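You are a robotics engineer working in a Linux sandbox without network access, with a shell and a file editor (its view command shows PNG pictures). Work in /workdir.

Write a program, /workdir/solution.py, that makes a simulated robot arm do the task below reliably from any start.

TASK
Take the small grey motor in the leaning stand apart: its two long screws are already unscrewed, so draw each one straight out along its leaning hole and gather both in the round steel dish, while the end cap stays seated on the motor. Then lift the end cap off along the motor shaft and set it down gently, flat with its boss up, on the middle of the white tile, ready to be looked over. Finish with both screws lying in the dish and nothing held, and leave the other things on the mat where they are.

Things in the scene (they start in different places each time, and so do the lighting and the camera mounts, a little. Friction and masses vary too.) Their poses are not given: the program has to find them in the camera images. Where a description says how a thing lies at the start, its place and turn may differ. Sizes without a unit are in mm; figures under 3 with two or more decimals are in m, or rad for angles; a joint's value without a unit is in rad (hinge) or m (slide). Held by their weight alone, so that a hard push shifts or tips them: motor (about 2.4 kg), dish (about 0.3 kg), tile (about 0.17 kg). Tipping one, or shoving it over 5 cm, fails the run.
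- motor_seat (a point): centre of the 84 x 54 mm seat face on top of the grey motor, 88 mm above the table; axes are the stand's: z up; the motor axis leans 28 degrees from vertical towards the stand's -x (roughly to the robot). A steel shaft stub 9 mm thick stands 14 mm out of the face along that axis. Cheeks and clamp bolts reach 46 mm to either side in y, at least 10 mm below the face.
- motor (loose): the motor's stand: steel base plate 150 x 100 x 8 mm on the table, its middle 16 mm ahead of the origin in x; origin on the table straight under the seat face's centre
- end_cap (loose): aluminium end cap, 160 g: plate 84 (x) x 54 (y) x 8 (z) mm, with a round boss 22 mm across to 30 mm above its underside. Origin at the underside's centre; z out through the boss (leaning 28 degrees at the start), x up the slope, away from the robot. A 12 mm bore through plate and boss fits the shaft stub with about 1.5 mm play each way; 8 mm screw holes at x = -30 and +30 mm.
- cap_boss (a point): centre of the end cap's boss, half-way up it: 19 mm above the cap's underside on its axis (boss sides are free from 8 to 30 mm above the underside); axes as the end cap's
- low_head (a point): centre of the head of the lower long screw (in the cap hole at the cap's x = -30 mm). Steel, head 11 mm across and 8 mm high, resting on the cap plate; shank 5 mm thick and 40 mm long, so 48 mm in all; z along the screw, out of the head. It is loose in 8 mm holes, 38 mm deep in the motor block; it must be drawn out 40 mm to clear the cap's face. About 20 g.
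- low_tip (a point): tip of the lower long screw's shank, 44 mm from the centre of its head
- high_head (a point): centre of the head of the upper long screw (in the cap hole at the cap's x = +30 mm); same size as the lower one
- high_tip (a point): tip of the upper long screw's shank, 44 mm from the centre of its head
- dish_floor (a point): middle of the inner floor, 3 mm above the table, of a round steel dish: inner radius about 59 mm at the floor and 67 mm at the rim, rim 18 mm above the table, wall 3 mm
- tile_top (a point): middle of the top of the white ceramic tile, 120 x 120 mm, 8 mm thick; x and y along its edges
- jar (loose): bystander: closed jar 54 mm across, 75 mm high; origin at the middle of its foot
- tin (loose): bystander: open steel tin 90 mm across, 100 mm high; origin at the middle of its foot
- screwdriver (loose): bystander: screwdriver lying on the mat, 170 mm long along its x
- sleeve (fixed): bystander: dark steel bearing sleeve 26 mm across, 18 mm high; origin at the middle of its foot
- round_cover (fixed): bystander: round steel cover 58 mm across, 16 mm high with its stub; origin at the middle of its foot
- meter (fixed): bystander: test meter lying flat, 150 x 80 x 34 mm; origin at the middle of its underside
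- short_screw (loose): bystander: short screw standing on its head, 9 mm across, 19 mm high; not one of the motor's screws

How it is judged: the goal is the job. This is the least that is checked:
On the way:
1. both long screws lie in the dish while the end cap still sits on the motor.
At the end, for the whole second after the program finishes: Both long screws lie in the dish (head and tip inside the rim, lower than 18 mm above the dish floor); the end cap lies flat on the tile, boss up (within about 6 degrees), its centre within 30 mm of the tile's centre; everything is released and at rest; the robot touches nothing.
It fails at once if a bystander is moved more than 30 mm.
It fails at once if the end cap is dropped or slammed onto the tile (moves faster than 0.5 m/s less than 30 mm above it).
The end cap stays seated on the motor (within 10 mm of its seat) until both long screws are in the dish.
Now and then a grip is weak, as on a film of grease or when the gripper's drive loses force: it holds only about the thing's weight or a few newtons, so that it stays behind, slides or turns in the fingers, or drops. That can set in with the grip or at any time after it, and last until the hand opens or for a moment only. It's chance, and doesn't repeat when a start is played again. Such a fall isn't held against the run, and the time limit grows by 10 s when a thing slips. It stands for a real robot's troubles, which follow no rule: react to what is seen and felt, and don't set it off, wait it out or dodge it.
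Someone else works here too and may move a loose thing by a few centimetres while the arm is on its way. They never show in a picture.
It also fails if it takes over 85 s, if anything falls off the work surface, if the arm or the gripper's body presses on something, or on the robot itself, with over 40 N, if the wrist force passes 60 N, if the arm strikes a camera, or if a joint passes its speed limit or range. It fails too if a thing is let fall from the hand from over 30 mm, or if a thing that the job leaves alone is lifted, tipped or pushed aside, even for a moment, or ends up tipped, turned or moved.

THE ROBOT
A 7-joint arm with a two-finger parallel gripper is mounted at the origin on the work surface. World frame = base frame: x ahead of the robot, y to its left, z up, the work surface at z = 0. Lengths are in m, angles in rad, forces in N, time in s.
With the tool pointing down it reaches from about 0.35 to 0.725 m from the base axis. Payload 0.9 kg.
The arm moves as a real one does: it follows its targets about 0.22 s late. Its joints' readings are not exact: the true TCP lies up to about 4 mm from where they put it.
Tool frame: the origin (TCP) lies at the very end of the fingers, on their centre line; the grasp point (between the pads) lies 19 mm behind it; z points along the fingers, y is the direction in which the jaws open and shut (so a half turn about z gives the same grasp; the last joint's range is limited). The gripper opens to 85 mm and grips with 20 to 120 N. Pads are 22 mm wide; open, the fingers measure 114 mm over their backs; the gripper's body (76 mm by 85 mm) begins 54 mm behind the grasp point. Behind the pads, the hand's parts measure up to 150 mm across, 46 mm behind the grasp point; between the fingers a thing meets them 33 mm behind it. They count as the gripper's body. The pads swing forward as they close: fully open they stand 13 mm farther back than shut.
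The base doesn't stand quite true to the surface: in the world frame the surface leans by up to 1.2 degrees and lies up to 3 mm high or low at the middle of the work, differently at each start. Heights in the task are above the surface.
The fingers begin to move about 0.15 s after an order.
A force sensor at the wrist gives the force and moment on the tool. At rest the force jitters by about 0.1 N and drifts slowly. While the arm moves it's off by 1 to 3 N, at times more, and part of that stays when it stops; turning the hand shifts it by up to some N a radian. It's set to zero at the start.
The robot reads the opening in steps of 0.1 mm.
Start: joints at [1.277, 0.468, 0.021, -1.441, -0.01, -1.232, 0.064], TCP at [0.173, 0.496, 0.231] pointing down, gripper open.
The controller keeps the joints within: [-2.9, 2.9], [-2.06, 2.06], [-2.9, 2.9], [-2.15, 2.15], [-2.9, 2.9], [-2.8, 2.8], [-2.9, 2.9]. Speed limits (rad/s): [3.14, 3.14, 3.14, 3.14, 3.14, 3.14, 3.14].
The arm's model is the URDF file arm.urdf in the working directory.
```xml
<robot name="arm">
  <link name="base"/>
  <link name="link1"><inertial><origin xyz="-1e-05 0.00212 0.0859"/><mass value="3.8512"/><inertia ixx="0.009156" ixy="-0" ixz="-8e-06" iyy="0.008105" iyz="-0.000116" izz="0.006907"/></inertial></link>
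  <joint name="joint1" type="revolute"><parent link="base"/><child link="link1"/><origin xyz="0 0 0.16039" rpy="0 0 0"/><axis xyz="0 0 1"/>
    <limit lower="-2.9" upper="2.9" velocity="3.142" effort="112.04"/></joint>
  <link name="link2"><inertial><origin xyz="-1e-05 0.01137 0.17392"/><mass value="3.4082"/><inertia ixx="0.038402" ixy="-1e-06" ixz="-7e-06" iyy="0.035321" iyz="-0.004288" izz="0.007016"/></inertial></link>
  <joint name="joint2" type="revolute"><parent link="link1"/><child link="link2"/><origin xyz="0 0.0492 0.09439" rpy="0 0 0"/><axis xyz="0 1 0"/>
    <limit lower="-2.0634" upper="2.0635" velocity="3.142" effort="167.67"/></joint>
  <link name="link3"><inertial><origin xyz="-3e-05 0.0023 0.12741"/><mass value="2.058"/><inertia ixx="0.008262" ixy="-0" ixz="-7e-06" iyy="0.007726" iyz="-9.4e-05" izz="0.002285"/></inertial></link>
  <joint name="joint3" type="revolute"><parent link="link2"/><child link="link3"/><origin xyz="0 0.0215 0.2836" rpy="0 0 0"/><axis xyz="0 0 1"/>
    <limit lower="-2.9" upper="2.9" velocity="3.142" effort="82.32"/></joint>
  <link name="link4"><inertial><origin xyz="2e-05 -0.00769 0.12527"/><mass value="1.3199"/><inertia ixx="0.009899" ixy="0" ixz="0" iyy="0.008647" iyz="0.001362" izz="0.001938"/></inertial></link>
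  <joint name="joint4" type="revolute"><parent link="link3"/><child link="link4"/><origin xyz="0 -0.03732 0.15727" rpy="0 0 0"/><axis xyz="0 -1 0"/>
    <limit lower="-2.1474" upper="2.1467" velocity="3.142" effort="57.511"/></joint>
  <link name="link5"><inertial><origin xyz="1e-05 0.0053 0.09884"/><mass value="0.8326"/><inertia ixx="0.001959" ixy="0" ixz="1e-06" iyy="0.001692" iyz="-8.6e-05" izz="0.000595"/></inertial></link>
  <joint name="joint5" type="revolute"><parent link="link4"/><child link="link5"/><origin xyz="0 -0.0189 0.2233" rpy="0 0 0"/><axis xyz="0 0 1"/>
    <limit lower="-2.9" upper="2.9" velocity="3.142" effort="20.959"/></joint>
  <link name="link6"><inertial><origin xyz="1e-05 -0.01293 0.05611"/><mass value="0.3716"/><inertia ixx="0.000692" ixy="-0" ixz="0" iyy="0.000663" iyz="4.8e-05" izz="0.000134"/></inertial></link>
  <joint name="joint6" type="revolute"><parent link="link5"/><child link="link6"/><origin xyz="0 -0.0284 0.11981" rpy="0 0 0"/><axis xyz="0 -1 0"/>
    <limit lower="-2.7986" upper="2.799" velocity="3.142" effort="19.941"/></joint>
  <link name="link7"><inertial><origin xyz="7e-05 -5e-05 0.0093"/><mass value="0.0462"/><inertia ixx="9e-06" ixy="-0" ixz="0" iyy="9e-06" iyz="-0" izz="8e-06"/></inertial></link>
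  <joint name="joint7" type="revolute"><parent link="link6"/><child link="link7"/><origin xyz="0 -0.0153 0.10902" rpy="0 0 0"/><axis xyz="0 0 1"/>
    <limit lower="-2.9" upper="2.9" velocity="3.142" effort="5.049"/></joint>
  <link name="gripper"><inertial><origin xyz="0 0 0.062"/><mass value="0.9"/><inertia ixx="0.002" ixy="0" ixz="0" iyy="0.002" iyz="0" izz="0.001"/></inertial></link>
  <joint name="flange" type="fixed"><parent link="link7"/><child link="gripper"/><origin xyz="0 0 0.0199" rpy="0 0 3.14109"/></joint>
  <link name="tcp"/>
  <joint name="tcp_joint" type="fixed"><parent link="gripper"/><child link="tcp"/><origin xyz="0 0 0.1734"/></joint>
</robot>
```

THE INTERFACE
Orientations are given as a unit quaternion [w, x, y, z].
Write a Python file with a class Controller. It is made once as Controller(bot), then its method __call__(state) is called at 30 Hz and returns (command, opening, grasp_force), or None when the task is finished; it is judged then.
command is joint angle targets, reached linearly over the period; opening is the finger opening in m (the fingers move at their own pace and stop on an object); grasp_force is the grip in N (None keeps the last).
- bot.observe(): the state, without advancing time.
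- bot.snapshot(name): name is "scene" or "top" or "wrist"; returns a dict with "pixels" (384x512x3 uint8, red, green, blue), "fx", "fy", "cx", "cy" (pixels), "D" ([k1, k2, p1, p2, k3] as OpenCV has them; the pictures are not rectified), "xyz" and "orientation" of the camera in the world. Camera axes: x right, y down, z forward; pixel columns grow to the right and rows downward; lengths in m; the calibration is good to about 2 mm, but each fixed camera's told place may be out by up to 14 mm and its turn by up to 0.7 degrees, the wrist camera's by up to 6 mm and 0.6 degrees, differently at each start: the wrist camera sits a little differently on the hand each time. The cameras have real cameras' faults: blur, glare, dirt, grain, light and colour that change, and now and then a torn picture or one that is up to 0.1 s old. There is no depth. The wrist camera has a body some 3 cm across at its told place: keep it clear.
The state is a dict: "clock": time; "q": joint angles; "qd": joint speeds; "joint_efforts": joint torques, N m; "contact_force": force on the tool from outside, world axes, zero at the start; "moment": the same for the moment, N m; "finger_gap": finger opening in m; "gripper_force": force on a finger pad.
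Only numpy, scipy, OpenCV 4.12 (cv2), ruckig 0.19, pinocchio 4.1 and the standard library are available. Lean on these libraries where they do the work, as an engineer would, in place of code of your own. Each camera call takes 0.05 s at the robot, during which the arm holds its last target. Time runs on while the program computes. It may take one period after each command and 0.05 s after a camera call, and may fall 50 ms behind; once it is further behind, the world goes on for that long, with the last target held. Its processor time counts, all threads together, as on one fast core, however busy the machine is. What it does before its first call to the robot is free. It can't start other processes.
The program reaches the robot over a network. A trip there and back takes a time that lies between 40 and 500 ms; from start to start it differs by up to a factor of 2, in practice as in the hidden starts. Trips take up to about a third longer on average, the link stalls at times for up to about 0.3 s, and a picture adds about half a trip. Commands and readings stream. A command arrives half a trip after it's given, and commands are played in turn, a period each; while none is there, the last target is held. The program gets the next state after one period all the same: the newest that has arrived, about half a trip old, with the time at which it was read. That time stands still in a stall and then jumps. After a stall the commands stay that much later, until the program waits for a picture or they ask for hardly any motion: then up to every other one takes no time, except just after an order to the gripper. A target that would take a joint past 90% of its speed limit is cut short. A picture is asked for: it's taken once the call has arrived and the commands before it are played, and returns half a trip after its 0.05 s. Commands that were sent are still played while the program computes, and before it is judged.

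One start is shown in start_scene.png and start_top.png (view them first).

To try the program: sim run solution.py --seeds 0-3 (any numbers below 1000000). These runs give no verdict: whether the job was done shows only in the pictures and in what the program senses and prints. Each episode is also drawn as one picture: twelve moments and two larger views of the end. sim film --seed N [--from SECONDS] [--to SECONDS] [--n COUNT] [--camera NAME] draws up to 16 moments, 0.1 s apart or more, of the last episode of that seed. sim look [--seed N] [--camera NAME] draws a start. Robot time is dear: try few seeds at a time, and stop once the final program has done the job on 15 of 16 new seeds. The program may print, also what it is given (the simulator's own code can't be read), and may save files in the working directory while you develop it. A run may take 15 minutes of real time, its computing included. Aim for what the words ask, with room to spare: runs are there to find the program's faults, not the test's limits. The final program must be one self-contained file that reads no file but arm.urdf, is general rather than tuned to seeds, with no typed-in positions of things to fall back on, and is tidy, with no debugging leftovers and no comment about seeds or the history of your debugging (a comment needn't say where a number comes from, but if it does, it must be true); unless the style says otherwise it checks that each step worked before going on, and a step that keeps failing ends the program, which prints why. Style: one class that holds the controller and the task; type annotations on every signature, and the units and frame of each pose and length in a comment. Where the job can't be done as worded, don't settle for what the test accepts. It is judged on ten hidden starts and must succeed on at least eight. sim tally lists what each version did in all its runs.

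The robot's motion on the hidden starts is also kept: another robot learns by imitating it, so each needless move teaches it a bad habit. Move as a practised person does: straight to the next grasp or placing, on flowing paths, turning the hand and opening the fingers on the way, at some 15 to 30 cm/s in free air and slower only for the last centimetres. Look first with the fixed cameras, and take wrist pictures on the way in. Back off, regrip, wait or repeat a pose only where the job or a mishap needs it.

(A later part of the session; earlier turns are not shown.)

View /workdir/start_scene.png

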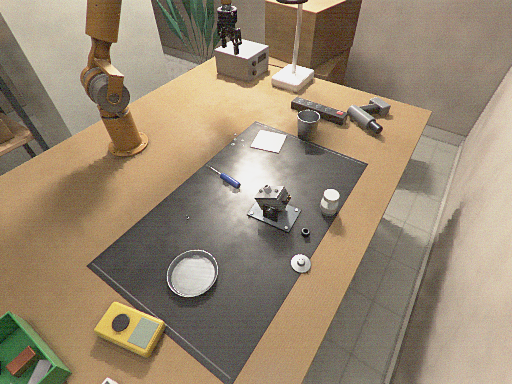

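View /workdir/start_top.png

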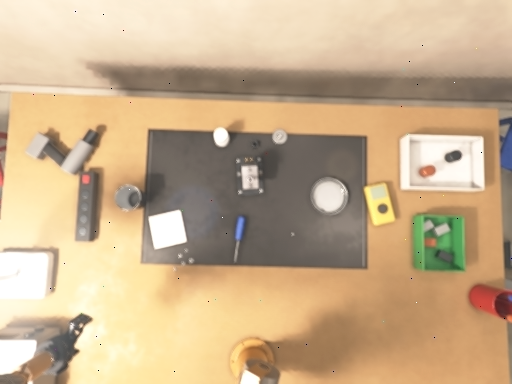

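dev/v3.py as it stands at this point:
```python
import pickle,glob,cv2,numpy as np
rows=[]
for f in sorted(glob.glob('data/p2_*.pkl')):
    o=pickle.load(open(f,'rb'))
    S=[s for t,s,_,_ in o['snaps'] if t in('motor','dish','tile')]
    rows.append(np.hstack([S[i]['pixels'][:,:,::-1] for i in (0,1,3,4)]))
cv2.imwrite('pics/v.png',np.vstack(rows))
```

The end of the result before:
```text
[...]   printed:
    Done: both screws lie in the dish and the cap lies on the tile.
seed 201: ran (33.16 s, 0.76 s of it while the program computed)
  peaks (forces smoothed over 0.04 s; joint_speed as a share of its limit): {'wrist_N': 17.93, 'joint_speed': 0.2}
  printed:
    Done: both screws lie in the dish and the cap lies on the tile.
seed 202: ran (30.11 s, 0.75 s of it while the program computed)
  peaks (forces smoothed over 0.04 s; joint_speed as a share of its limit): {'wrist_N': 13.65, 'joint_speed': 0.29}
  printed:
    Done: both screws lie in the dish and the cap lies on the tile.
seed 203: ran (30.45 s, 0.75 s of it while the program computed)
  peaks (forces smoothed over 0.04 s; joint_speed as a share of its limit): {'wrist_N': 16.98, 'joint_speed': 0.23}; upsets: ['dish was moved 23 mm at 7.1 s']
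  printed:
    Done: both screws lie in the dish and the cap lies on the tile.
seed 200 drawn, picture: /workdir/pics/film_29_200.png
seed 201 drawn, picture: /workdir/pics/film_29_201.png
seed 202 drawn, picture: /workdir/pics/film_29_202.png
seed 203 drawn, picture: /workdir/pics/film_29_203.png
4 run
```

```bash
cd /workdir && cat > dev/ends.py <<'EOF'
import sys,glob,cv2,numpy as np
rows=[]
for s in sys.argv[1:]:
    f=sorted(glob.glob(f'pics/film_*_{s}.png'),key=lambda p:int(p.split('_')[1]))[-1];im=cv2.imread(f)
    w=im[675:,:600];t=cv2.resize(im[675+120:675+345,600+130:600+480],(700,450),interpolation=cv2.INTER_CUBIC)
    r=np.hstack([w[:,100:500],t]);cv2.putText(r,s,(10,440),0,1,(0,255,255),2);rows.append(r)
cv2.imwrite('pics/v.png',np.vstack([np.hstack(rows[i:i+2]) for i in range(0,len(rows),2)]))
EOF
python3 dev/ends.py 200 201 202 203
```

View /workdir/pics/v.png

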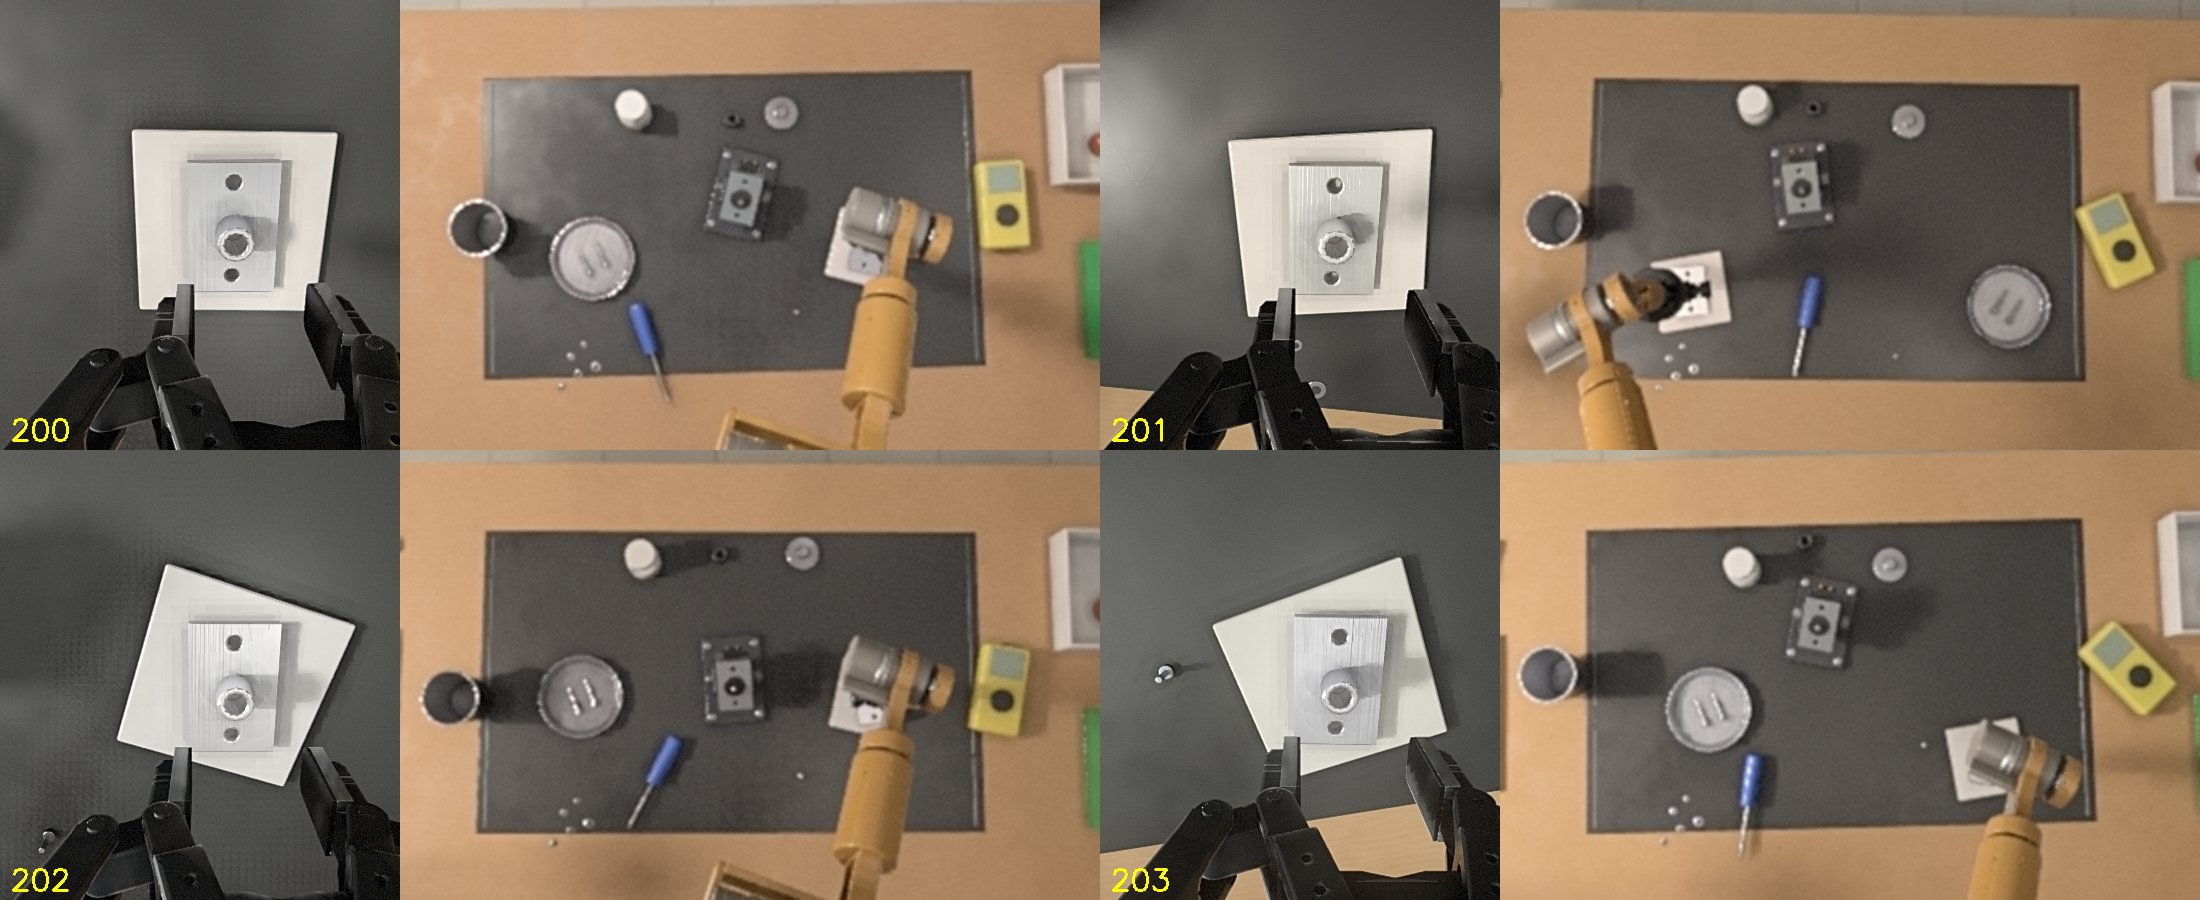

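```bash
cd /workdir && sim run solution.py --seeds 204-209 && python3 dev/ends.py 204 205 206 207 208 209
```

View /workdir/pics/v.png

```text
seed 204: ran (31.87 s, 0.76 s of it while the program computed)
  peaks (forces smoothed over 0.04 s; joint_speed as a share of its limit): {'wrist_N': 11.83, 'joint_speed': 0.3}
  printed:
    Done: both screws lie in the dish and the cap lies on the tile.
seed 205: ran (32.9 s, 0.78 s of it while the program computed)
  peaks (forces smoothed over 0.04 s; joint_speed as a share of its limit): {'wrist_N': 12.18, 'joint_speed': 0.21}; upsets: ['dish was moved 21 mm at 7.8 s']
  printed:
    Done: both screws lie in the dish and the cap lies on the tile.
seed 206: ran (31.62 s, 0.77 s of it while the program computed)
  peaks (forces smoothed over 0.04 s; joint_speed as a share of its limit): {'wrist_N': 17.88, 'joint_speed': 0.28}; upsets: ['dish was moved 22 mm at 7.9 s']
  printed:
    Done: both screws lie in the dish and the cap lies on the tile.
seed 207: ran (31.62 s, 0.78 s of it while the program computed)
  peaks (forces smoothed over 0.04 s; joint_speed as a share of its limit): {'wrist_N': 14.77, 'joint_speed': 0.31}; upsets: ['dish was moved 16 mm at 2.5 s']
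  printed:
    Done: both screws lie in the dish and the cap lies on the tile.
seed 208: ran (29.87 s, 0.78 s of it while the program computed)
  peaks (forces smoothed over 0.04 s; joint_speed as a share of its limit): {'wrist_N': 12.64, 'joint_speed': 0.28}
  printed:
    Done: both screws lie in the dish and the cap lies on the tile.
seed 209: ran (32.49 s, 0.72 s of it while the program computed)
  peaks (forces smoothed over 0.04 s; joint_speed as a share of its limit): {'wrist_N': 12.03, 'joint_speed': 0.29}
  printed:
    Done: both screws lie in the dish and the cap lies on the tile.
seed 204 drawn, picture: /workdir/pics/film_35_204.png
seed 205 drawn, picture: /workdir/pics/film_35_205.png
seed 206 drawn, picture: /workdir/pics/film_35_206.png
seed 207 drawn, picture: /workdir/pics/film_35_207.png
seed 208 drawn, picture: /workdir/pics/film_35_208.png
seed 209 drawn, picture: /workdir/pics/film_35_209.png
6 run
```

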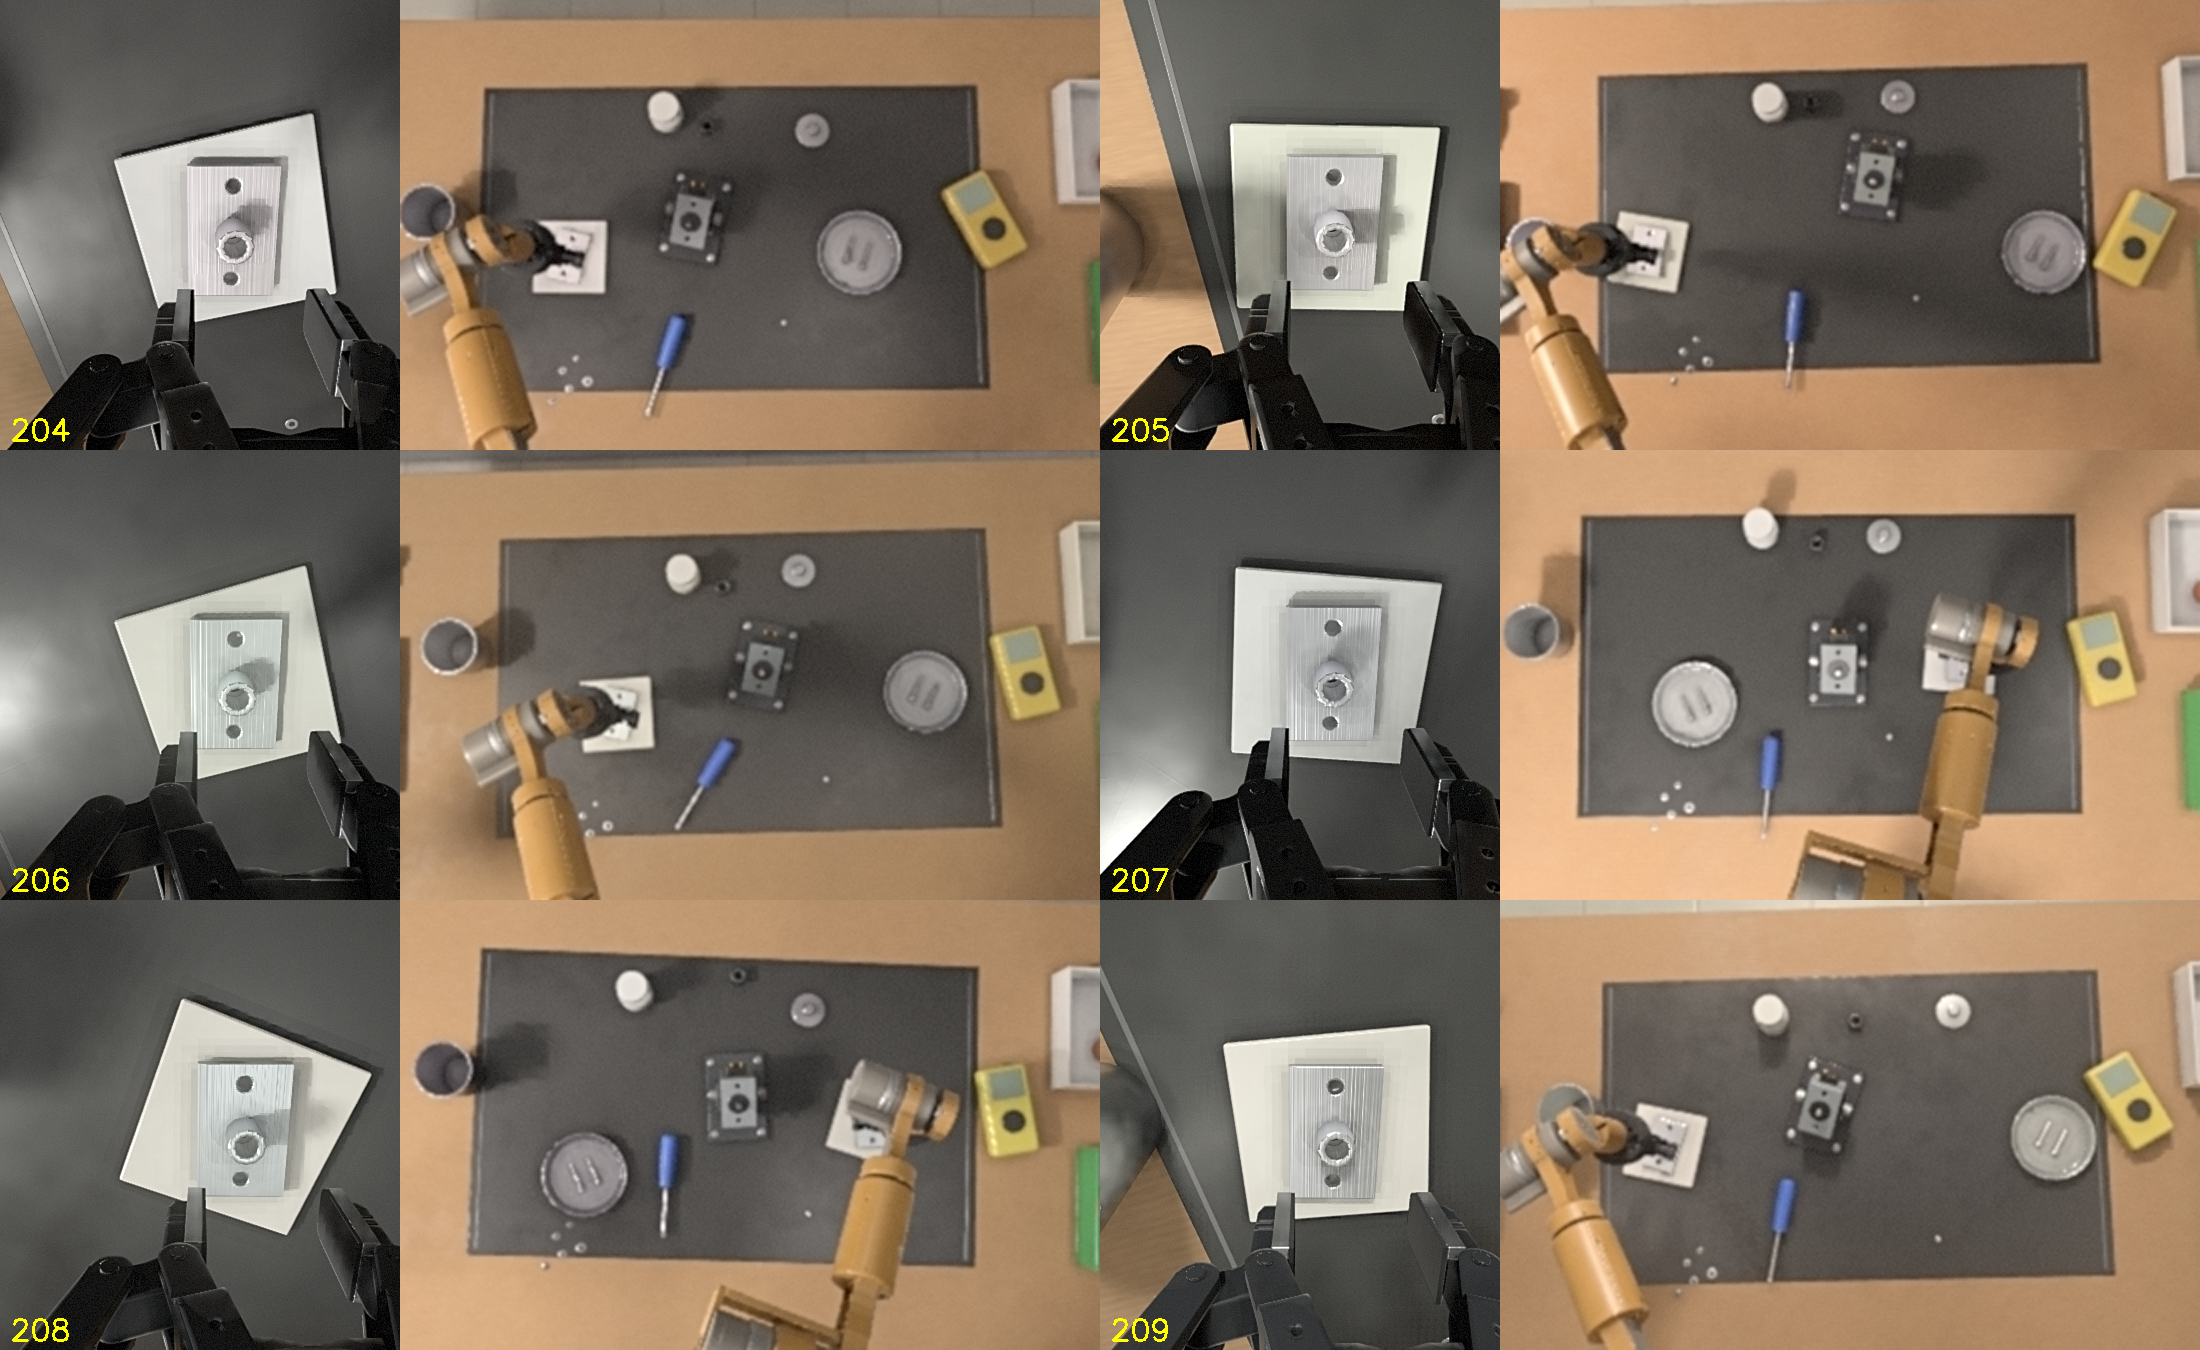

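```bash
cd /workdir && sim run solution.py --seeds 210-215 && python3 dev/ends.py 210 211 212 213 214 215; sim tally
```

View /workdir/pics/v.png

```text
seed 210: ran (31.1 s, 0.74 s of it while the program computed)
  peaks (forces smoothed over 0.04 s; joint_speed as a share of its limit): {'wrist_N': 13.71, 'joint_speed': 0.32}; upsets: ['dish was moved 23 mm at 7.5 s']
  printed:
    Done: both screws lie in the dish and the cap lies on the tile.
seed 211: ran (31.41 s, 0.78 s of it while the program computed)
  peaks (forces smoothed over 0.04 s; joint_speed as a share of its limit): {'wrist_N': 11.48, 'joint_speed': 0.28}; upsets: ['dish was moved 22 mm at 7.7 s']
  printed:
    Done: both screws lie in the dish and the cap lies on the tile.
seed 212: ran (30.65 s, 0.76 s of it while the program computed)
  peaks (forces smoothed over 0.04 s; joint_speed as a share of its limit): {'wrist_N': 13.64, 'joint_speed': 0.43}
  printed:
    Done: both screws lie in the dish and the cap lies on the tile.
seed 213: ran (30.19 s, 0.74 s of it while the program computed)
  peaks (forces smoothed over 0.04 s; joint_speed as a share of its limit): {'wrist_N': 12.17, 'joint_speed': 0.27}
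  printed:
    Done: both screws lie in the dish and the cap lies on the tile.
seed 214: ran (33.17 s, 0.77 s of it while the program computed)
  peaks (forces smoothed over 0.04 s; joint_speed as a share of its limit): {'wrist_N': 17.6, 'joint_speed': 0.34}; upsets: ['dish was moved 24 mm at 7.9 s']
  printed:
    Done: both screws lie in the dish and the cap lies on the tile.
seed 215: ran (35.93 s, 0.9 s of it while the program computed)
  peaks (forces smoothed over 0.04 s; joint_speed as a share of its limit): {'wrist_N': 20.56, 'joint_speed': 0.28}; upsets: ['dish was moved 25 mm at 11.0 s']
  printed:
    The grip has slipped.
    Done: both screws lie in the dish and the cap lies on the tile.
seed 210 drawn, picture: /workdir/pics/film_41_210.png
seed 211 drawn, picture: /workdir/pics/film_41_211.png
seed 212 drawn, picture: /workdir/pics/film_41_212.png
seed 213 drawn, picture: /workdir/pics/film_41_213.png
seed 214 drawn, picture: /workdir/pics/film_41_214.png
seed 215 drawn, picture: /workdir/pics/film_41_215.png
6 run
version 1, dev/probe.py: 4 runs, on seeds 0-3; peak wrist force 0 N, highest fall 0 mm, largest shift of a thing to be left alone 0 mm
version 2, dev/probe2.py: 4 runs, on seeds 0-3; peak wrist force 1 N, highest fall 0 mm, largest shift of a thing to be left alone 0 mm
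version 3, dev/run_a.py: 2 runs, on seeds 0-1; peak wrist force 19 N, highest fall 0 mm, largest shift of a thing to be left alone 0 mm
version 4, dev/run_d.py: 1 runs, on seeds 2; peak wrist force 18 N, highest fall 0 mm, largest shift of a thing to be left alone 0 mm
version 5, dev/run_d.py: 4 runs, on seeds 3-6; peak wrist force 15 N, highest fall 98 mm, largest shift of a thing to be left alone 35 mm
version 6, dev/run_b.py: 4 runs, on seeds 10-13; peak wrist force 15 N, highest fall 0 mm, largest shift of a thing to be left alone 0 mm
version 7, dev/run_i.py: 1 runs, on seeds 14; peak wrist force 27 N, highest fall 87 mm, largest shift of a thing to be left alone 0 mm
version 8, dev/run_i.py: 1 runs, on seeds 15; peak wrist force 5 N, highest fall 5 mm, largest shift of a thing to be left alone 0 mm
version 9, dev/run_i.py: 1 runs, on seeds 15; peak wrist force 14 N, highest fall 4 mm, largest shift of a thing to be left alone 0 mm
version 10, dev/run_i.py: 1 runs, on seeds 16; peak wrist force 16 N, highest fall 85 mm, largest shift of a thing to be left alone 0 mm
version 11, dev/run_i.py: 2 runs, on seeds 17-18; peak wrist force 18 N, highest fall 94 mm, largest shift of a thing to be left alone 2 mm
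version 12, solution.py as it stands: 16 runs, on seeds 200-215; peak wrist force 21 N, highest fall 0 mm, largest shift of a thing to be left alone 0 mm
```

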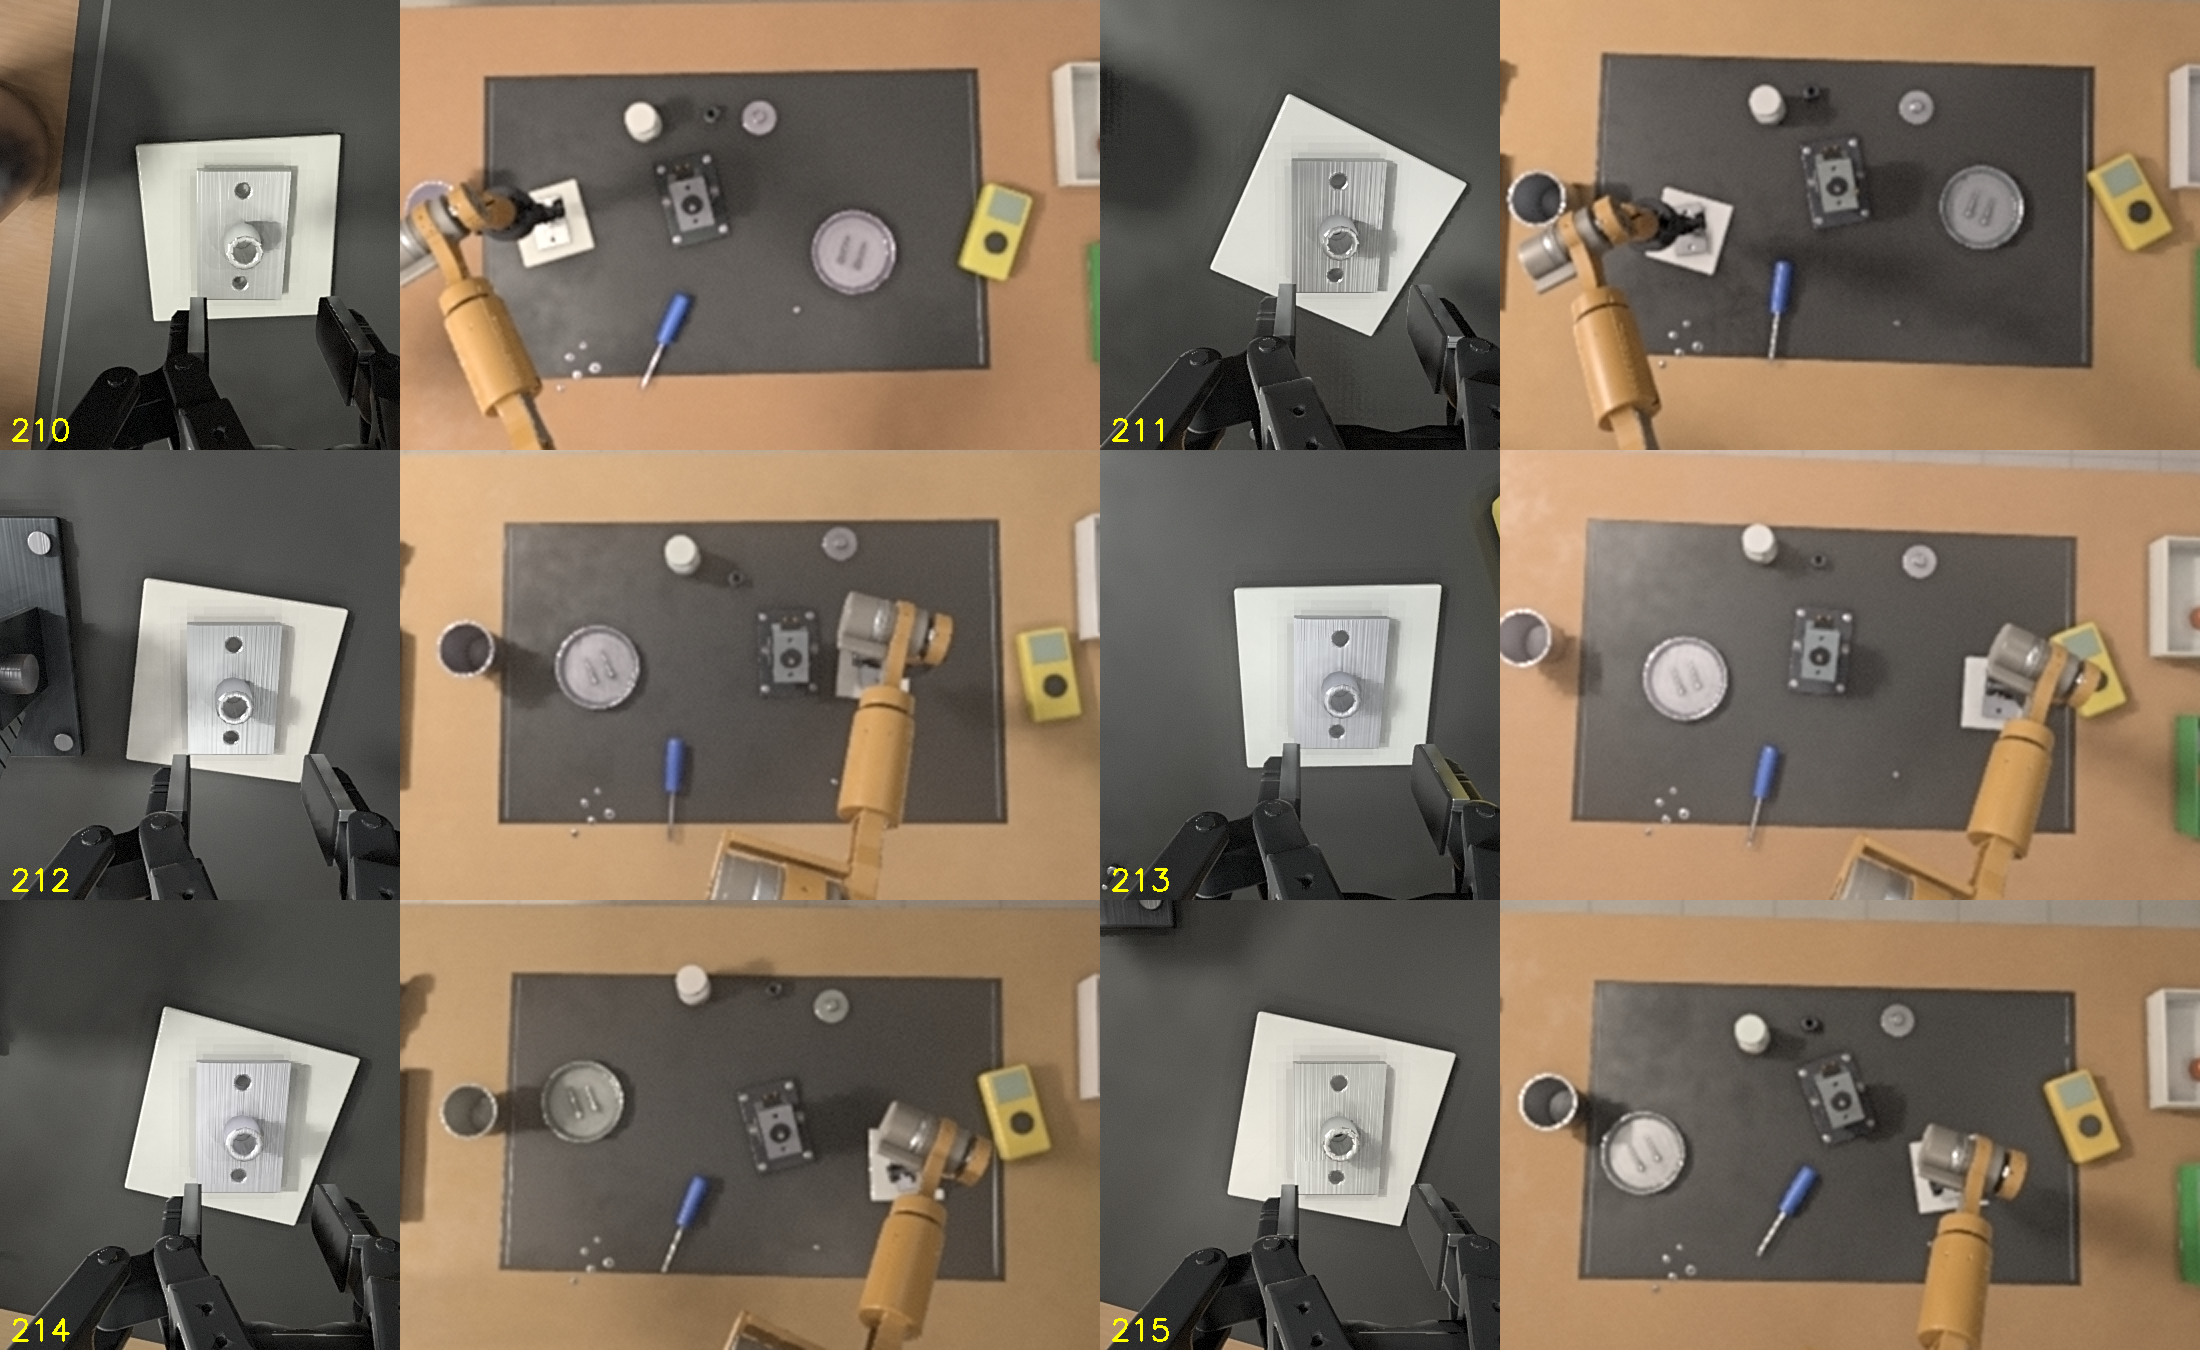

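```bash
cd /workdir && sim film --seed 215 --from 5 --to 11 --n 12 --camera wrist; sim film --seed 212 --from 22.5 --to 28 --n 12 --camera scene
```

```text
picture: /workdir/pics/part_0_215.png
picture: /workdir/pics/part_1_212.png
```

View /workdir/pics/part_0_215.png

View /workdir/pics/part_1_212.png

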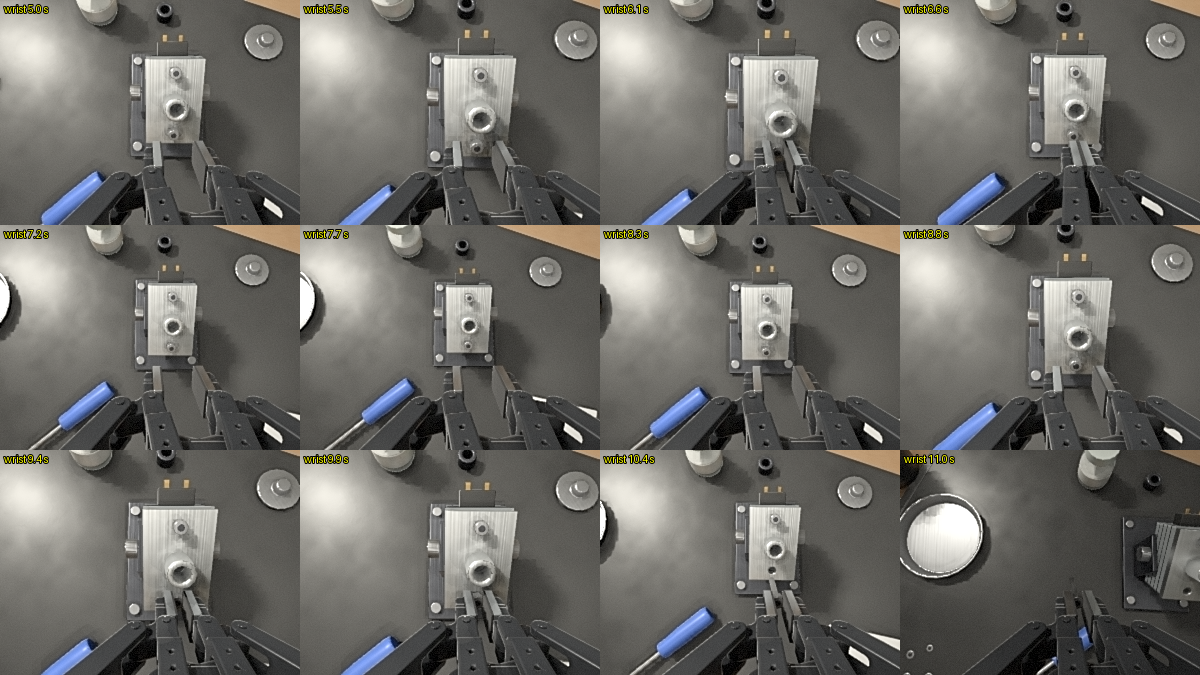

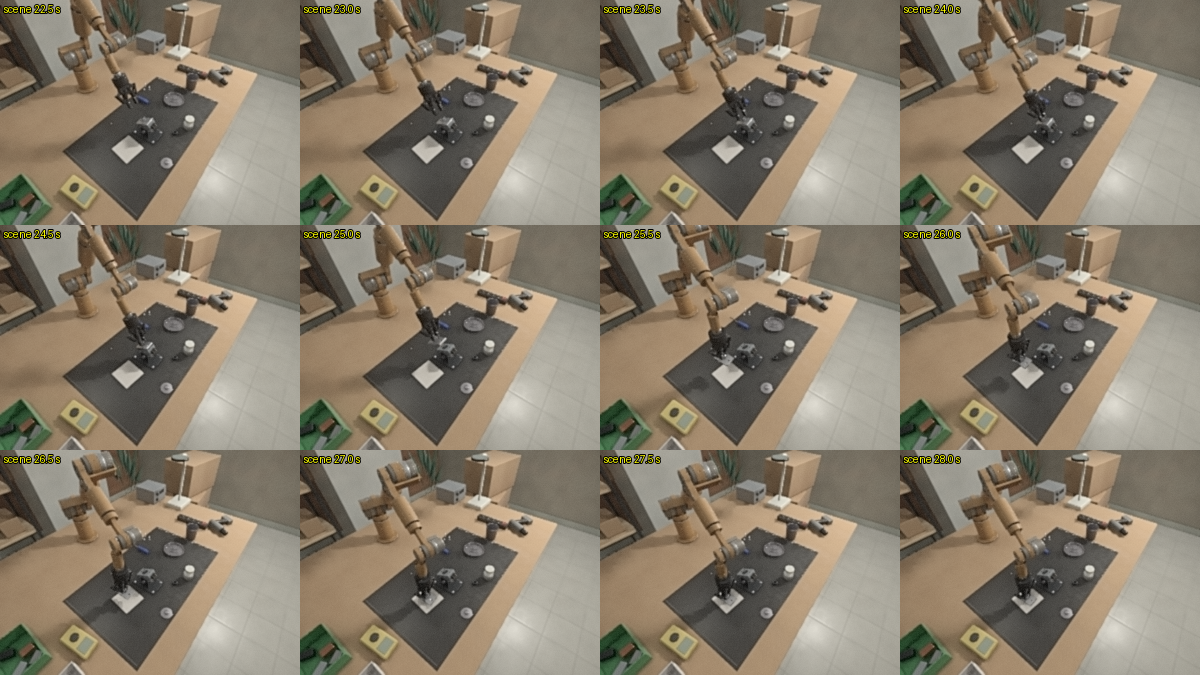

